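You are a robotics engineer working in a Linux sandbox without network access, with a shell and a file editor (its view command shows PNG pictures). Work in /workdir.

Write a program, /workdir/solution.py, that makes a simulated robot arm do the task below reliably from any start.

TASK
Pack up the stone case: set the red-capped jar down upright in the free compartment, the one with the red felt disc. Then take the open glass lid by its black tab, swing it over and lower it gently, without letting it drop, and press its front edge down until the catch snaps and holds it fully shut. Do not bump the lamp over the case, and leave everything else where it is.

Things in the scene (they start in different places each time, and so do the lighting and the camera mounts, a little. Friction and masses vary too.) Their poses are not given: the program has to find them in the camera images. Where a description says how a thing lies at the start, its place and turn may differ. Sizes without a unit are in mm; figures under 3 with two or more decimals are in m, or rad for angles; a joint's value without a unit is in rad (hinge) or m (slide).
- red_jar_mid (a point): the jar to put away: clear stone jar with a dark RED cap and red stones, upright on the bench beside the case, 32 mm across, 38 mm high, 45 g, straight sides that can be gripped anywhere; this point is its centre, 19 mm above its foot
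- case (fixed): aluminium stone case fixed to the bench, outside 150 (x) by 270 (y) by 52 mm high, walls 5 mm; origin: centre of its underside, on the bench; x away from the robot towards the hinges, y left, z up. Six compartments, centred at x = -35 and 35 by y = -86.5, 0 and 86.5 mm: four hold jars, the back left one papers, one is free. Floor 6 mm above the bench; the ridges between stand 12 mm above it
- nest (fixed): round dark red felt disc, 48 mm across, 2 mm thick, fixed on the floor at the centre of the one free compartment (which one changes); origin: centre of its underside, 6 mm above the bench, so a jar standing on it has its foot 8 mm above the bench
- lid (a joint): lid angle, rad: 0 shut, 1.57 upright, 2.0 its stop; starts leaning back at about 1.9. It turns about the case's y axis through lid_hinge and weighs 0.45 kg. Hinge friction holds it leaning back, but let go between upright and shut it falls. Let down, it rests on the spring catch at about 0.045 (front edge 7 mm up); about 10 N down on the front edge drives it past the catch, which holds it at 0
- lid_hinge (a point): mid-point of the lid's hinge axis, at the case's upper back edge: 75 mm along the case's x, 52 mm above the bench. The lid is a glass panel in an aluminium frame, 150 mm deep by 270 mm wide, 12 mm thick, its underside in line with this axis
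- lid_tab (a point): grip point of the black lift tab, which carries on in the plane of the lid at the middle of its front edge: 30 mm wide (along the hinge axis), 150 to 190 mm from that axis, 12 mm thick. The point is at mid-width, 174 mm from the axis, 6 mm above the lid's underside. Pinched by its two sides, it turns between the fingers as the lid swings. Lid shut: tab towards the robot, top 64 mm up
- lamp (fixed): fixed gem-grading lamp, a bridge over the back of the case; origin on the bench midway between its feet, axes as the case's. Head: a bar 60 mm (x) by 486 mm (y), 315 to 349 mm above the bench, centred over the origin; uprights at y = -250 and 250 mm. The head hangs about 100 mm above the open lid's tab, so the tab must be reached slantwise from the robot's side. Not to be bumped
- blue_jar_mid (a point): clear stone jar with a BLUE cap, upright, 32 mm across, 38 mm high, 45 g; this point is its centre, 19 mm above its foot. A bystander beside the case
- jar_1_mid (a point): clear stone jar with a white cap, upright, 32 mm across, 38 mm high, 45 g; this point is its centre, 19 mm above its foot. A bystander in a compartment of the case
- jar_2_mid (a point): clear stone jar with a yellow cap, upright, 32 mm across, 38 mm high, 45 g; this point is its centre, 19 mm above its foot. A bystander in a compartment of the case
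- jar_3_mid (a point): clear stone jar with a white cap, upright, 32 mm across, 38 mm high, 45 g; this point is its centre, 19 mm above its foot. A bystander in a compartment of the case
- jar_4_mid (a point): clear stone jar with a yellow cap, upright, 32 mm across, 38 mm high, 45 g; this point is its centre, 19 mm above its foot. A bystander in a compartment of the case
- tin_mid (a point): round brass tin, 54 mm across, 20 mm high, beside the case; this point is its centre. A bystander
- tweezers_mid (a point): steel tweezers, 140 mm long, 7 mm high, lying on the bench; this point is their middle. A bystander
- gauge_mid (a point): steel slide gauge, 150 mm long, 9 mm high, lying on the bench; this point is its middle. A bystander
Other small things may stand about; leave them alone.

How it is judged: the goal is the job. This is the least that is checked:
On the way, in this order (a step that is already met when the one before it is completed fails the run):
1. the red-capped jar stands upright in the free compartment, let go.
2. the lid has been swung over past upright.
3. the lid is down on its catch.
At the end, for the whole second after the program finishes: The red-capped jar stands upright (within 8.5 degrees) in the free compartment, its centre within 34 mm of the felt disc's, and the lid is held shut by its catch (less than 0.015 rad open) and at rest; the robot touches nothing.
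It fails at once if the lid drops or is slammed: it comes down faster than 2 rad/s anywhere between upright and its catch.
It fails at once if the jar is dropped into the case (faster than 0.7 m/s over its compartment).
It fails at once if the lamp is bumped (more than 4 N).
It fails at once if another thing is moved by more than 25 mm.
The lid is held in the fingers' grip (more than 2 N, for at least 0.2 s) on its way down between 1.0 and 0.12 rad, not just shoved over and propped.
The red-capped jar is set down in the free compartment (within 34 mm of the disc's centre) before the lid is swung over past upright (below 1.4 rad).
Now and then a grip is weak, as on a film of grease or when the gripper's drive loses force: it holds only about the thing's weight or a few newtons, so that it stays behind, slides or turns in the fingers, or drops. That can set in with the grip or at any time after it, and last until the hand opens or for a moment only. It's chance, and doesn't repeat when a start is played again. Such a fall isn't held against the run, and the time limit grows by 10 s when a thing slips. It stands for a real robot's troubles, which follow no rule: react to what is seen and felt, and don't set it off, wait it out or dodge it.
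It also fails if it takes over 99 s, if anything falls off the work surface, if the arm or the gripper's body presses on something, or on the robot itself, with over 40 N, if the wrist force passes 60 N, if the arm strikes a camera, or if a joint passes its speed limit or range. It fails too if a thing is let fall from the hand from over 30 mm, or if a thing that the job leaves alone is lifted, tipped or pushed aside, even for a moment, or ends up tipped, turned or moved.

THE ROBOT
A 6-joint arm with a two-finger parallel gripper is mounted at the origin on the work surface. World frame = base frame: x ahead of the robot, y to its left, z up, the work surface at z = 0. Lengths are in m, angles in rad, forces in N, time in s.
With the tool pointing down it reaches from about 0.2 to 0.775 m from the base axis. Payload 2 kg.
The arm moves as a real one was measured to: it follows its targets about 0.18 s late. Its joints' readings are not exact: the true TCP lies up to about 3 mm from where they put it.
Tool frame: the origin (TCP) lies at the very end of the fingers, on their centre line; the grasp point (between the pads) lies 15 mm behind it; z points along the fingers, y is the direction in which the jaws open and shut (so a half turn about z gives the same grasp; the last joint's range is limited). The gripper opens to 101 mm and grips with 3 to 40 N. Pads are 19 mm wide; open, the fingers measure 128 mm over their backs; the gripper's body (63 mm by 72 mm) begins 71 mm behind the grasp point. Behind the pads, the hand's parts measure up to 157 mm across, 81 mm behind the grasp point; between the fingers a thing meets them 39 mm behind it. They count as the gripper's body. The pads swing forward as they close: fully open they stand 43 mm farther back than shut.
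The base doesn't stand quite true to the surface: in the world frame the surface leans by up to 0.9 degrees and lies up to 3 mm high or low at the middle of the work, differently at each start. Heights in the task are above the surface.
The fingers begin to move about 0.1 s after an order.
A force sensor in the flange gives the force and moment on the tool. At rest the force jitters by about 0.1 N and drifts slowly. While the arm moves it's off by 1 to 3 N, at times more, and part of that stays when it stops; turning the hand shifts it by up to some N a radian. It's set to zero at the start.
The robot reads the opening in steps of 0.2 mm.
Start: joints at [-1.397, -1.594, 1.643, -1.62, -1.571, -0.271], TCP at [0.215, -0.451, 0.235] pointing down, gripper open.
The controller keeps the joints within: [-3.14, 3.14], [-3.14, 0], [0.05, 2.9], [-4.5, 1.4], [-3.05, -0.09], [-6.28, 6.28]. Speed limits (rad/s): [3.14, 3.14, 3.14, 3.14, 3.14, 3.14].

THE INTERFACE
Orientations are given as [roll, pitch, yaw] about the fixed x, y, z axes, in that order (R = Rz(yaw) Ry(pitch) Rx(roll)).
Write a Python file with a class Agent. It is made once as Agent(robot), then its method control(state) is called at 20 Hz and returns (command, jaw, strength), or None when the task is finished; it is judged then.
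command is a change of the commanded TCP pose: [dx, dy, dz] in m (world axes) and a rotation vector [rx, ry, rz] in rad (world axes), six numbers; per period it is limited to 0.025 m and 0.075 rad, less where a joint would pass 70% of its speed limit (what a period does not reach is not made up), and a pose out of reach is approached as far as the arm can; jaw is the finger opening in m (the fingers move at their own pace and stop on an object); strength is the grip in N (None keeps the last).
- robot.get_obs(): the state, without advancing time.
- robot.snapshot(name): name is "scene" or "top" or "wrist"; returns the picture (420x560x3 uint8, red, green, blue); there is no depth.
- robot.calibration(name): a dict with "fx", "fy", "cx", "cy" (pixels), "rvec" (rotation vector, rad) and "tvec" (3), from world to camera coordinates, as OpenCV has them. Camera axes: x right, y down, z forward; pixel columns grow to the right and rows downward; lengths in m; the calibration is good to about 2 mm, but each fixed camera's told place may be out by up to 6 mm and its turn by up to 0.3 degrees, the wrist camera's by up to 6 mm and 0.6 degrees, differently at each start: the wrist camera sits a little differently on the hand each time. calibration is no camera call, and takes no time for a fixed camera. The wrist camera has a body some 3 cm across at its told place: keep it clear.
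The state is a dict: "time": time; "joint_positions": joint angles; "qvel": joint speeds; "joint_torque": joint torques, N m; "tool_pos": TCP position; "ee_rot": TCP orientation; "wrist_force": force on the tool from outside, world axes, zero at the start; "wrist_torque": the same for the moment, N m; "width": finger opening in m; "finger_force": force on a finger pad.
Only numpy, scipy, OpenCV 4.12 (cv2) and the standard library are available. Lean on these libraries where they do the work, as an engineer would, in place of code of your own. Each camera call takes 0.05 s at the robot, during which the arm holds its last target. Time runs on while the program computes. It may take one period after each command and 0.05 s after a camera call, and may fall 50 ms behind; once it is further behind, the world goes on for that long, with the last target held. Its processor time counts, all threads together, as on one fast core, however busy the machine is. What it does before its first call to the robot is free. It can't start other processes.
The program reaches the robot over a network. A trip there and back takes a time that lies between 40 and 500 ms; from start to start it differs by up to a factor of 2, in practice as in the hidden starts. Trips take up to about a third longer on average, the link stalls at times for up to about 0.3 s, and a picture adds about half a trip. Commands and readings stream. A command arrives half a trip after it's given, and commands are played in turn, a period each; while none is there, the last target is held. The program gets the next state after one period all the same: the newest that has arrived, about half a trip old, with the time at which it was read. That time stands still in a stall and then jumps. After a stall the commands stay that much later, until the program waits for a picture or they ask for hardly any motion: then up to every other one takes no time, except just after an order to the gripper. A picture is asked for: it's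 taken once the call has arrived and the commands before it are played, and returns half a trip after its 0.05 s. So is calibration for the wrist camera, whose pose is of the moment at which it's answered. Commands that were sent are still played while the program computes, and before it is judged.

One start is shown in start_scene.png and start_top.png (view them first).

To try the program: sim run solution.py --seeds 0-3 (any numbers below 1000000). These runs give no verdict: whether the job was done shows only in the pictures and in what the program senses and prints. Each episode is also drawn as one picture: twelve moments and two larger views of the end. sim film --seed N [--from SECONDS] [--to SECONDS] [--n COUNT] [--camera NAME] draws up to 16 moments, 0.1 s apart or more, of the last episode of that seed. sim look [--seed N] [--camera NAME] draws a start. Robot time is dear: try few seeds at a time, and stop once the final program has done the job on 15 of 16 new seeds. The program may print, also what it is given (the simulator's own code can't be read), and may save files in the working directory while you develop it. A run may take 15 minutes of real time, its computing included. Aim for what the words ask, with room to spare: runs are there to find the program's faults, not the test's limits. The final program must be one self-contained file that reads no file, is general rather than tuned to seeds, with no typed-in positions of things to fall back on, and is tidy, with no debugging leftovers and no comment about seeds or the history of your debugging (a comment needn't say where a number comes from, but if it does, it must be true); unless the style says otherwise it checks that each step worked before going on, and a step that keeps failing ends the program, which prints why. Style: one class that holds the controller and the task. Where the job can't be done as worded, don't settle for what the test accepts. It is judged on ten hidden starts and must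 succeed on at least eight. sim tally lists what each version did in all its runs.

View /workdir/start_scene.png

View /workdir/start_top.png

```bash
cd /workdir; ls -la; sim --help; sim run --help; sim look --help; sim film --help; nproc; python3 -c "import cv2,scipy,numpy;print(cv2.__version__,scipy.__version__,numpy.__version__)"
```

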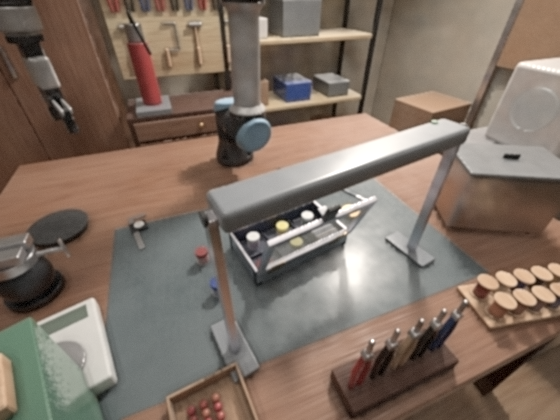

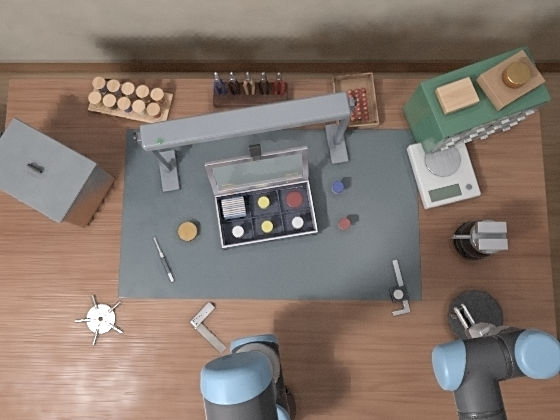

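```text
total 652
drwxr-xr-x  3 agent agent   4096 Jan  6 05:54 .
drwxr-xr-x 23 root  root    4096 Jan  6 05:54 ..
drwxr-xr-x  2 agent agent   4096 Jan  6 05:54 pics
-rw-r--r--  1 agent agent 323529 Jan  1  1970 start_scene.png
-rw-r--r--  1 agent agent 329696 Jan  1  1970 start_top.png
usage: sim [-h] {run,look,film,tally} ...

positional arguments:
  {run,look,film,tally}

options:
  -h, --help            show this help message and exit
usage: sim run [-h] [--seeds SEEDS] [--film] program

positional arguments:
  program

options:
  -h, --help     show this help message and exit
  --seeds SEEDS
  --film
usage: sim look [-h] [--seed SEED] [--camera CAMERA]

options:
  -h, --help       show this help message and exit
  --seed SEED
  --camera CAMERA
usage: sim film [-h] [--seed SEED] [--from START] [--to STOP] [--n N]
                [--camera CAMERA]

options:
  -h, --help       show this help message and exit
  --seed SEED
  --from START
  --to STOP
  --n N
  --camera CAMERA
4
4.12.0 1.16.1 2.3.5
```

```bash
cd /workdir; for s in 1 2 3; do sim look --seed $s --camera top; done; sim look --seed 1 --camera wrist; sim look --seed 1; ls pics; sim tally
```

```text
picture: /workdir/pics/look_1.png
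picture: /workdir/pics/look_2.png
picture: /workdir/pics/look_3.png
picture: /workdir/pics/look_4.png
picture: /workdir/pics/look_5.png
look_1.png
look_2.png
look_3.png
look_4.png
look_5.png
no runs yet
```

```bash
cd /workdir; python3 -c "
import cv2,numpy as np
im=[cv2.imread(f'pics/look_{i}.png') for i in range(1,6)]
print([i.shape for i in im])
im.append(im[-1])
cv2.imwrite('m.png',np.vstack([np.hstack(im[:3]),np.hstack(im[3:])]))"
```

View /workdir/m.png

```text
[(420, 560, 3), (420, 560, 3), (420, 560, 3), (420, 560, 3), (420, 560, 3)]
```

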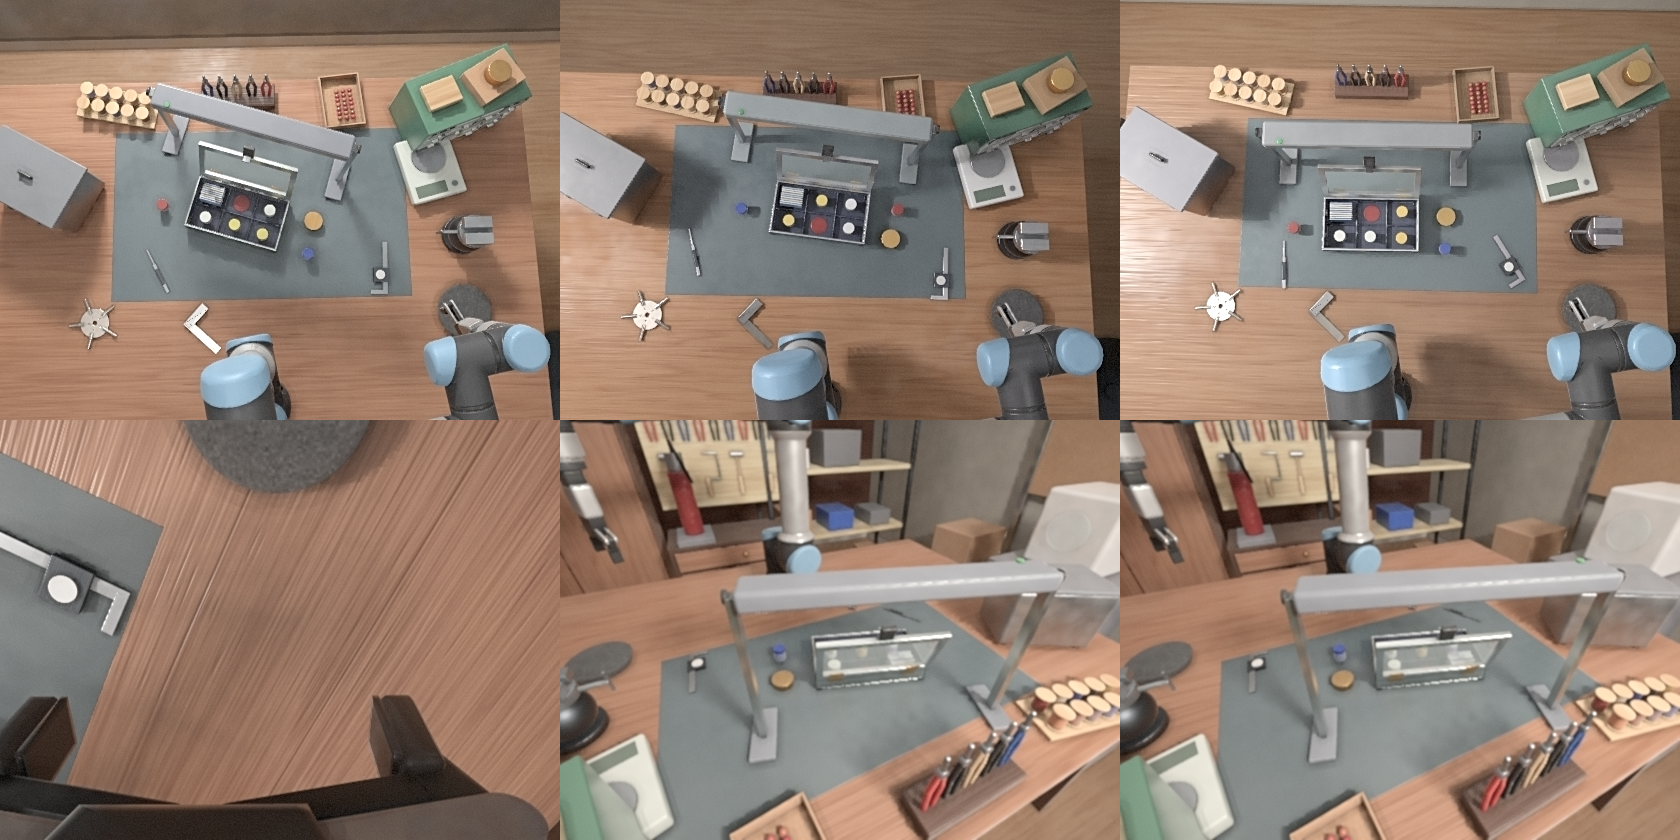

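```bash
cd /workdir; mkdir -p d; cat > probe0.py <<'E'
import numpy as np, cv2, pickle, time
from scipy.spatial.transform import Rotation as Rot
np.set_printoptions(precision=4,suppress=True)
class Agent:
    def __init__(s,robot):
        s.r=robot; s.g=s.run()
    def control(s,st):
        s.st=st
        return next(s.g,None)
    def run(s):
        print(s.st); D={}
        for n in('top','scene','wrist'):
            c=s.r.calibration(n); D[n]=(s.r.snapshot(n),c)
            R=Rot.from_rotvec(np.ravel(c['rvec'])).as_matrix(); p=-R.T@np.ravel(c['tvec'])
            print(n,c,p,R.T, s.r.get_obs()['time'])
        Rt=Rot.from_euler('xyz',s.st['ee_rot']).as_matrix()
        print('cam in tool',Rt.T@(p-s.st['tool_pos']),Rt.T@R.T, Rt)
        D['st']=s.st
        for w in (0.08,0.06,0.045,0.03,0.0):
            for i in range(14):
                yield np.zeros(6),w,10
            D[w]=(s.r.snapshot('wrist'),dict(s.r.get_obs()))
            print(w,s.st['time'],s.st['width'],s.st['tool_pos'],D[w][1]['width'])
        pickle.dump(D,open('d/p0_%d.pkl'%(time.time()*1000%1e7),'wb'))
E
sim run probe0.py --seeds 1; ls d
```

```text
seed 1: ran (6.17 s)
  peaks (forces smoothed over 0.04 s; joint_speed as a share of its limit): {'wrist_N': 0.33, 'joint_speed': 0.0}
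  printed:
    {'time': 0.0, 'joint_positions': array([-1.3973, -1.5939,  1.6434, -1.6203, -1.5708, -0.2713]), 'qvel': array([-0.0004,  0.0007, -0.0021, -0.0007,  0.0029,  0.0021]), 'joint_torque': array([  0.2689, -21.5337, -22.5048,  -2.417 ,   0.026 ,   0.0151]), 'tool_pos': array([ 0.2151, -0.4513,  0.235 ]), 'ee_rot': array([ 3.1416, -0.    , -1.126 ]), 'wrist_force': array([0., 0., 0.]), 'wrist_torque': array([0.0052, 0.0034, 0.0019]), 'finger_force': 0.0, 'width': 0.10089000000000001}
    top {'fx': 514.4251743156829, 'fy': 514.4251743156829, 'cx': 269.4041352906945, 'cy': 207.36398516443236, 'rvec': array([ 2.1245, -2.168 ,  0.1515]), 'tvec': array([-0.0067,  0.5429,  1.4301])} [ 0.3334 -0.0185  1.4928] [[-0.02   -0.9896  0.1425]
     [-0.9998  0.0203  0.0005]
     [-0.0034 -0.1424 -0.9898]] 0.1083
    scene {'fx': 283.81703155096915, 'fy': 283.81703155096915, 'cx': 276.647085918181, 'cy': 206.75315321784615, 'rvec': array([ 1.9052,  1.2104, -0.625 ]), 'tvec': array([-0.2123, -0.1661,  1.1362])} [ 1.0168 -0.2452  0.5194] [[ 0.4259  0.5221 -0.7389]
     [ 0.9048 -0.2438  0.3492]
     [ 0.0022 -0.8173 -0.5762]] 0.275
    wrist {'fx': 452.2944443807186, 'fy': 452.2944443807186, 'cx': 274.41513862774286, 'cy': 201.08221486820747, 'rvec': array([-0.6592,  2.924 ,  0.5924]), 'tvec': array([-0.0134,  0.3827,  0.605 ])} [ 0.2397 -0.537   0.4085] [[-0.9034 -0.3955 -0.1659]
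     [-0.4289  0.832   0.3518]
     [-0.0011  0.389  -0.9212]] 0.5
    cam in tool [ 0.0879  0.0147 -0.1735] [[-0.0015 -0.9212 -0.389 ]
     [ 1.     -0.001  -0.0016]
     [ 0.0011 -0.389   0.9212]] [[ 0.4303 -0.9027 -0.    ]
     [-0.9027 -0.4303 -0.    ]
     [ 0.      0.     -1.    ]]
    0.08 1.2 0.07999 [ 0.2151 -0.4513  0.235 ] 0.07999
    0.06 2.075 0.06004 [ 0.2151 -0.4513  0.235 ] 0.06004
    0.045 2.9417 0.04503 [ 0.2151 -0.4513  0.235 ] 0.04503
    0.03 3.8083 0.03002 [ 0.2151 -0.4513  0.235 ] 0.03002
    0.0 4.675 -0.0 [ 0.2151 -0.4513  0.235 ] -0.0
seed 1 drawn, picture: /workdir/pics/film_1_1.png
1 run
p0_5021160.pkl
```

```bash
cd /workdir; python3 -c "
import cv2,numpy as np,pickle,glob
D=pickle.load(open(glob.glob('d/p0*')[0],'rb'))
im=[D[k][0][:,:,::-1] for k in ('wrist',0.08,0.06,0.045,0.03,0.0)]
cv2.imwrite('m.png',np.vstack([np.hstack(im[:3]),np.hstack(im[3:])]))
cv2.imwrite('m2.png',cv2.resize(D['top'][0][70:280,130:400,::-1],None,fx=5,fy=5,interpolation=cv2.INTER_CUBIC))"
```

View /workdir/m.png

View /workdir/m2.png

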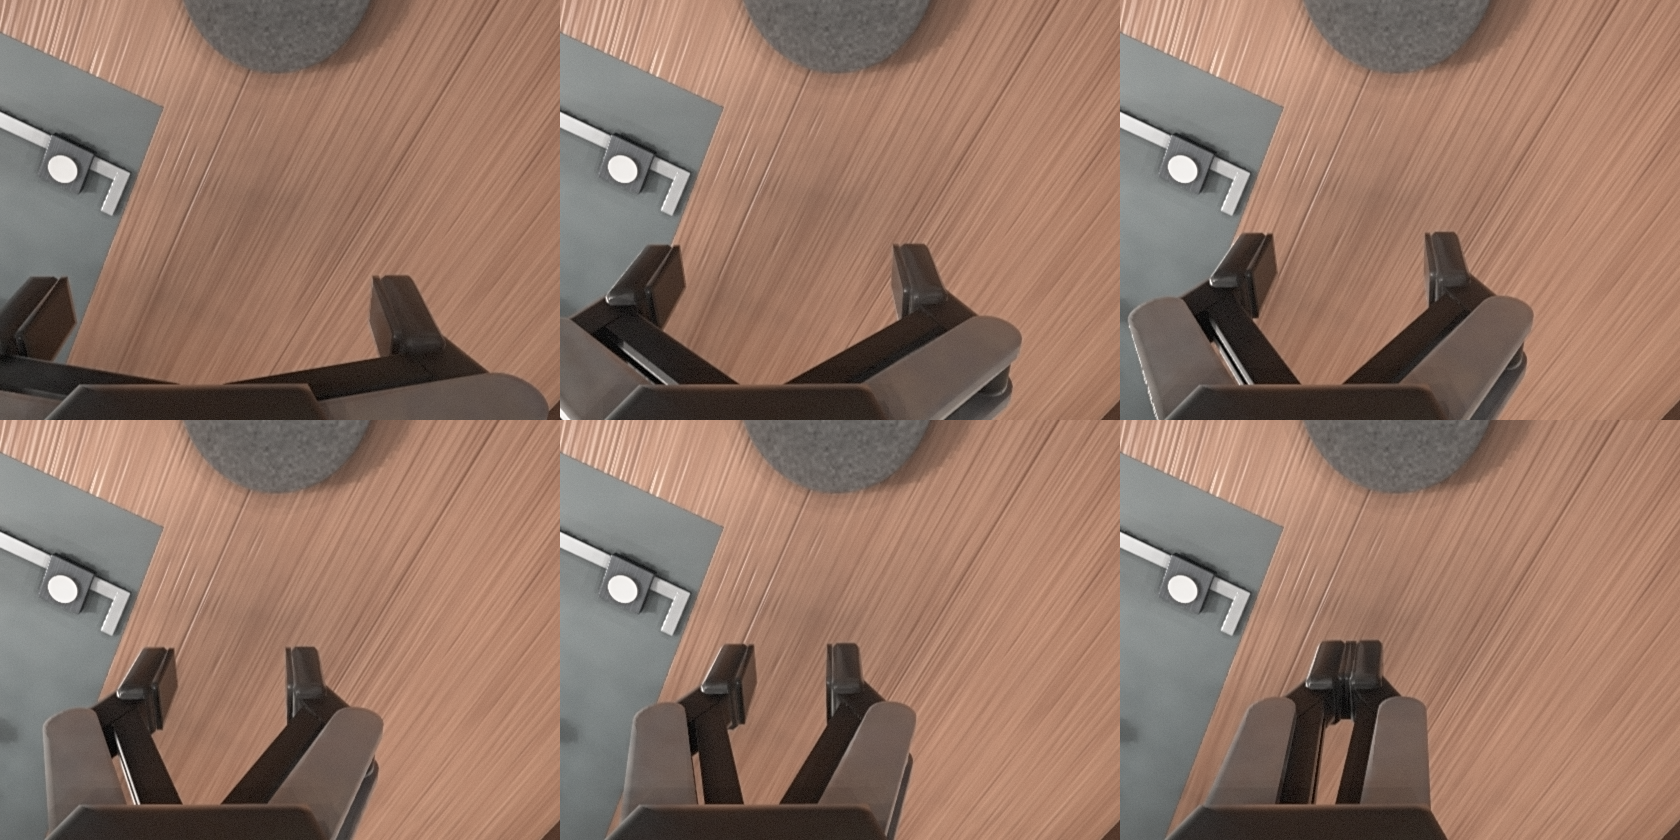

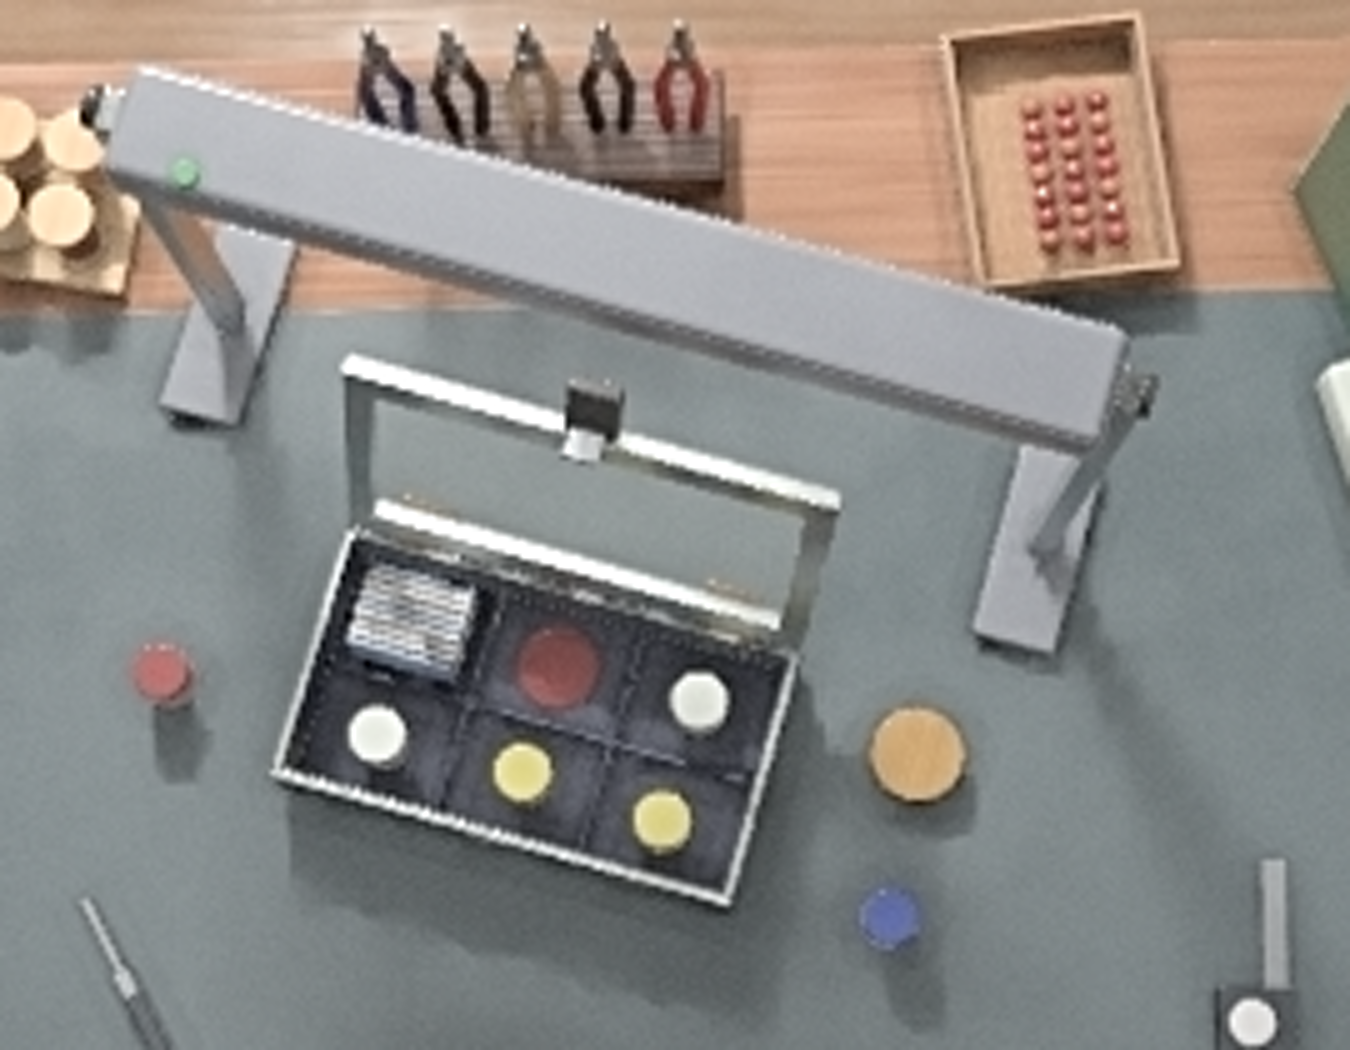

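```bash
cd /workdir; mkdir -p tops; for s in $(seq 0 23); do f=$(sim look --seed $s --camera top | sed 's/picture: //'); cp $f tops/$s.png; done; python3 -c "
import cv2,numpy as np
im=[cv2.imread(f'tops/{i}.png')[70:310,110:430] for i in range(24)]
cv2.imwrite('m.png',np.vstack([np.hstack(im[i:i+6]) for i in range(0,24,6)]))"
```

View /workdir/m.png

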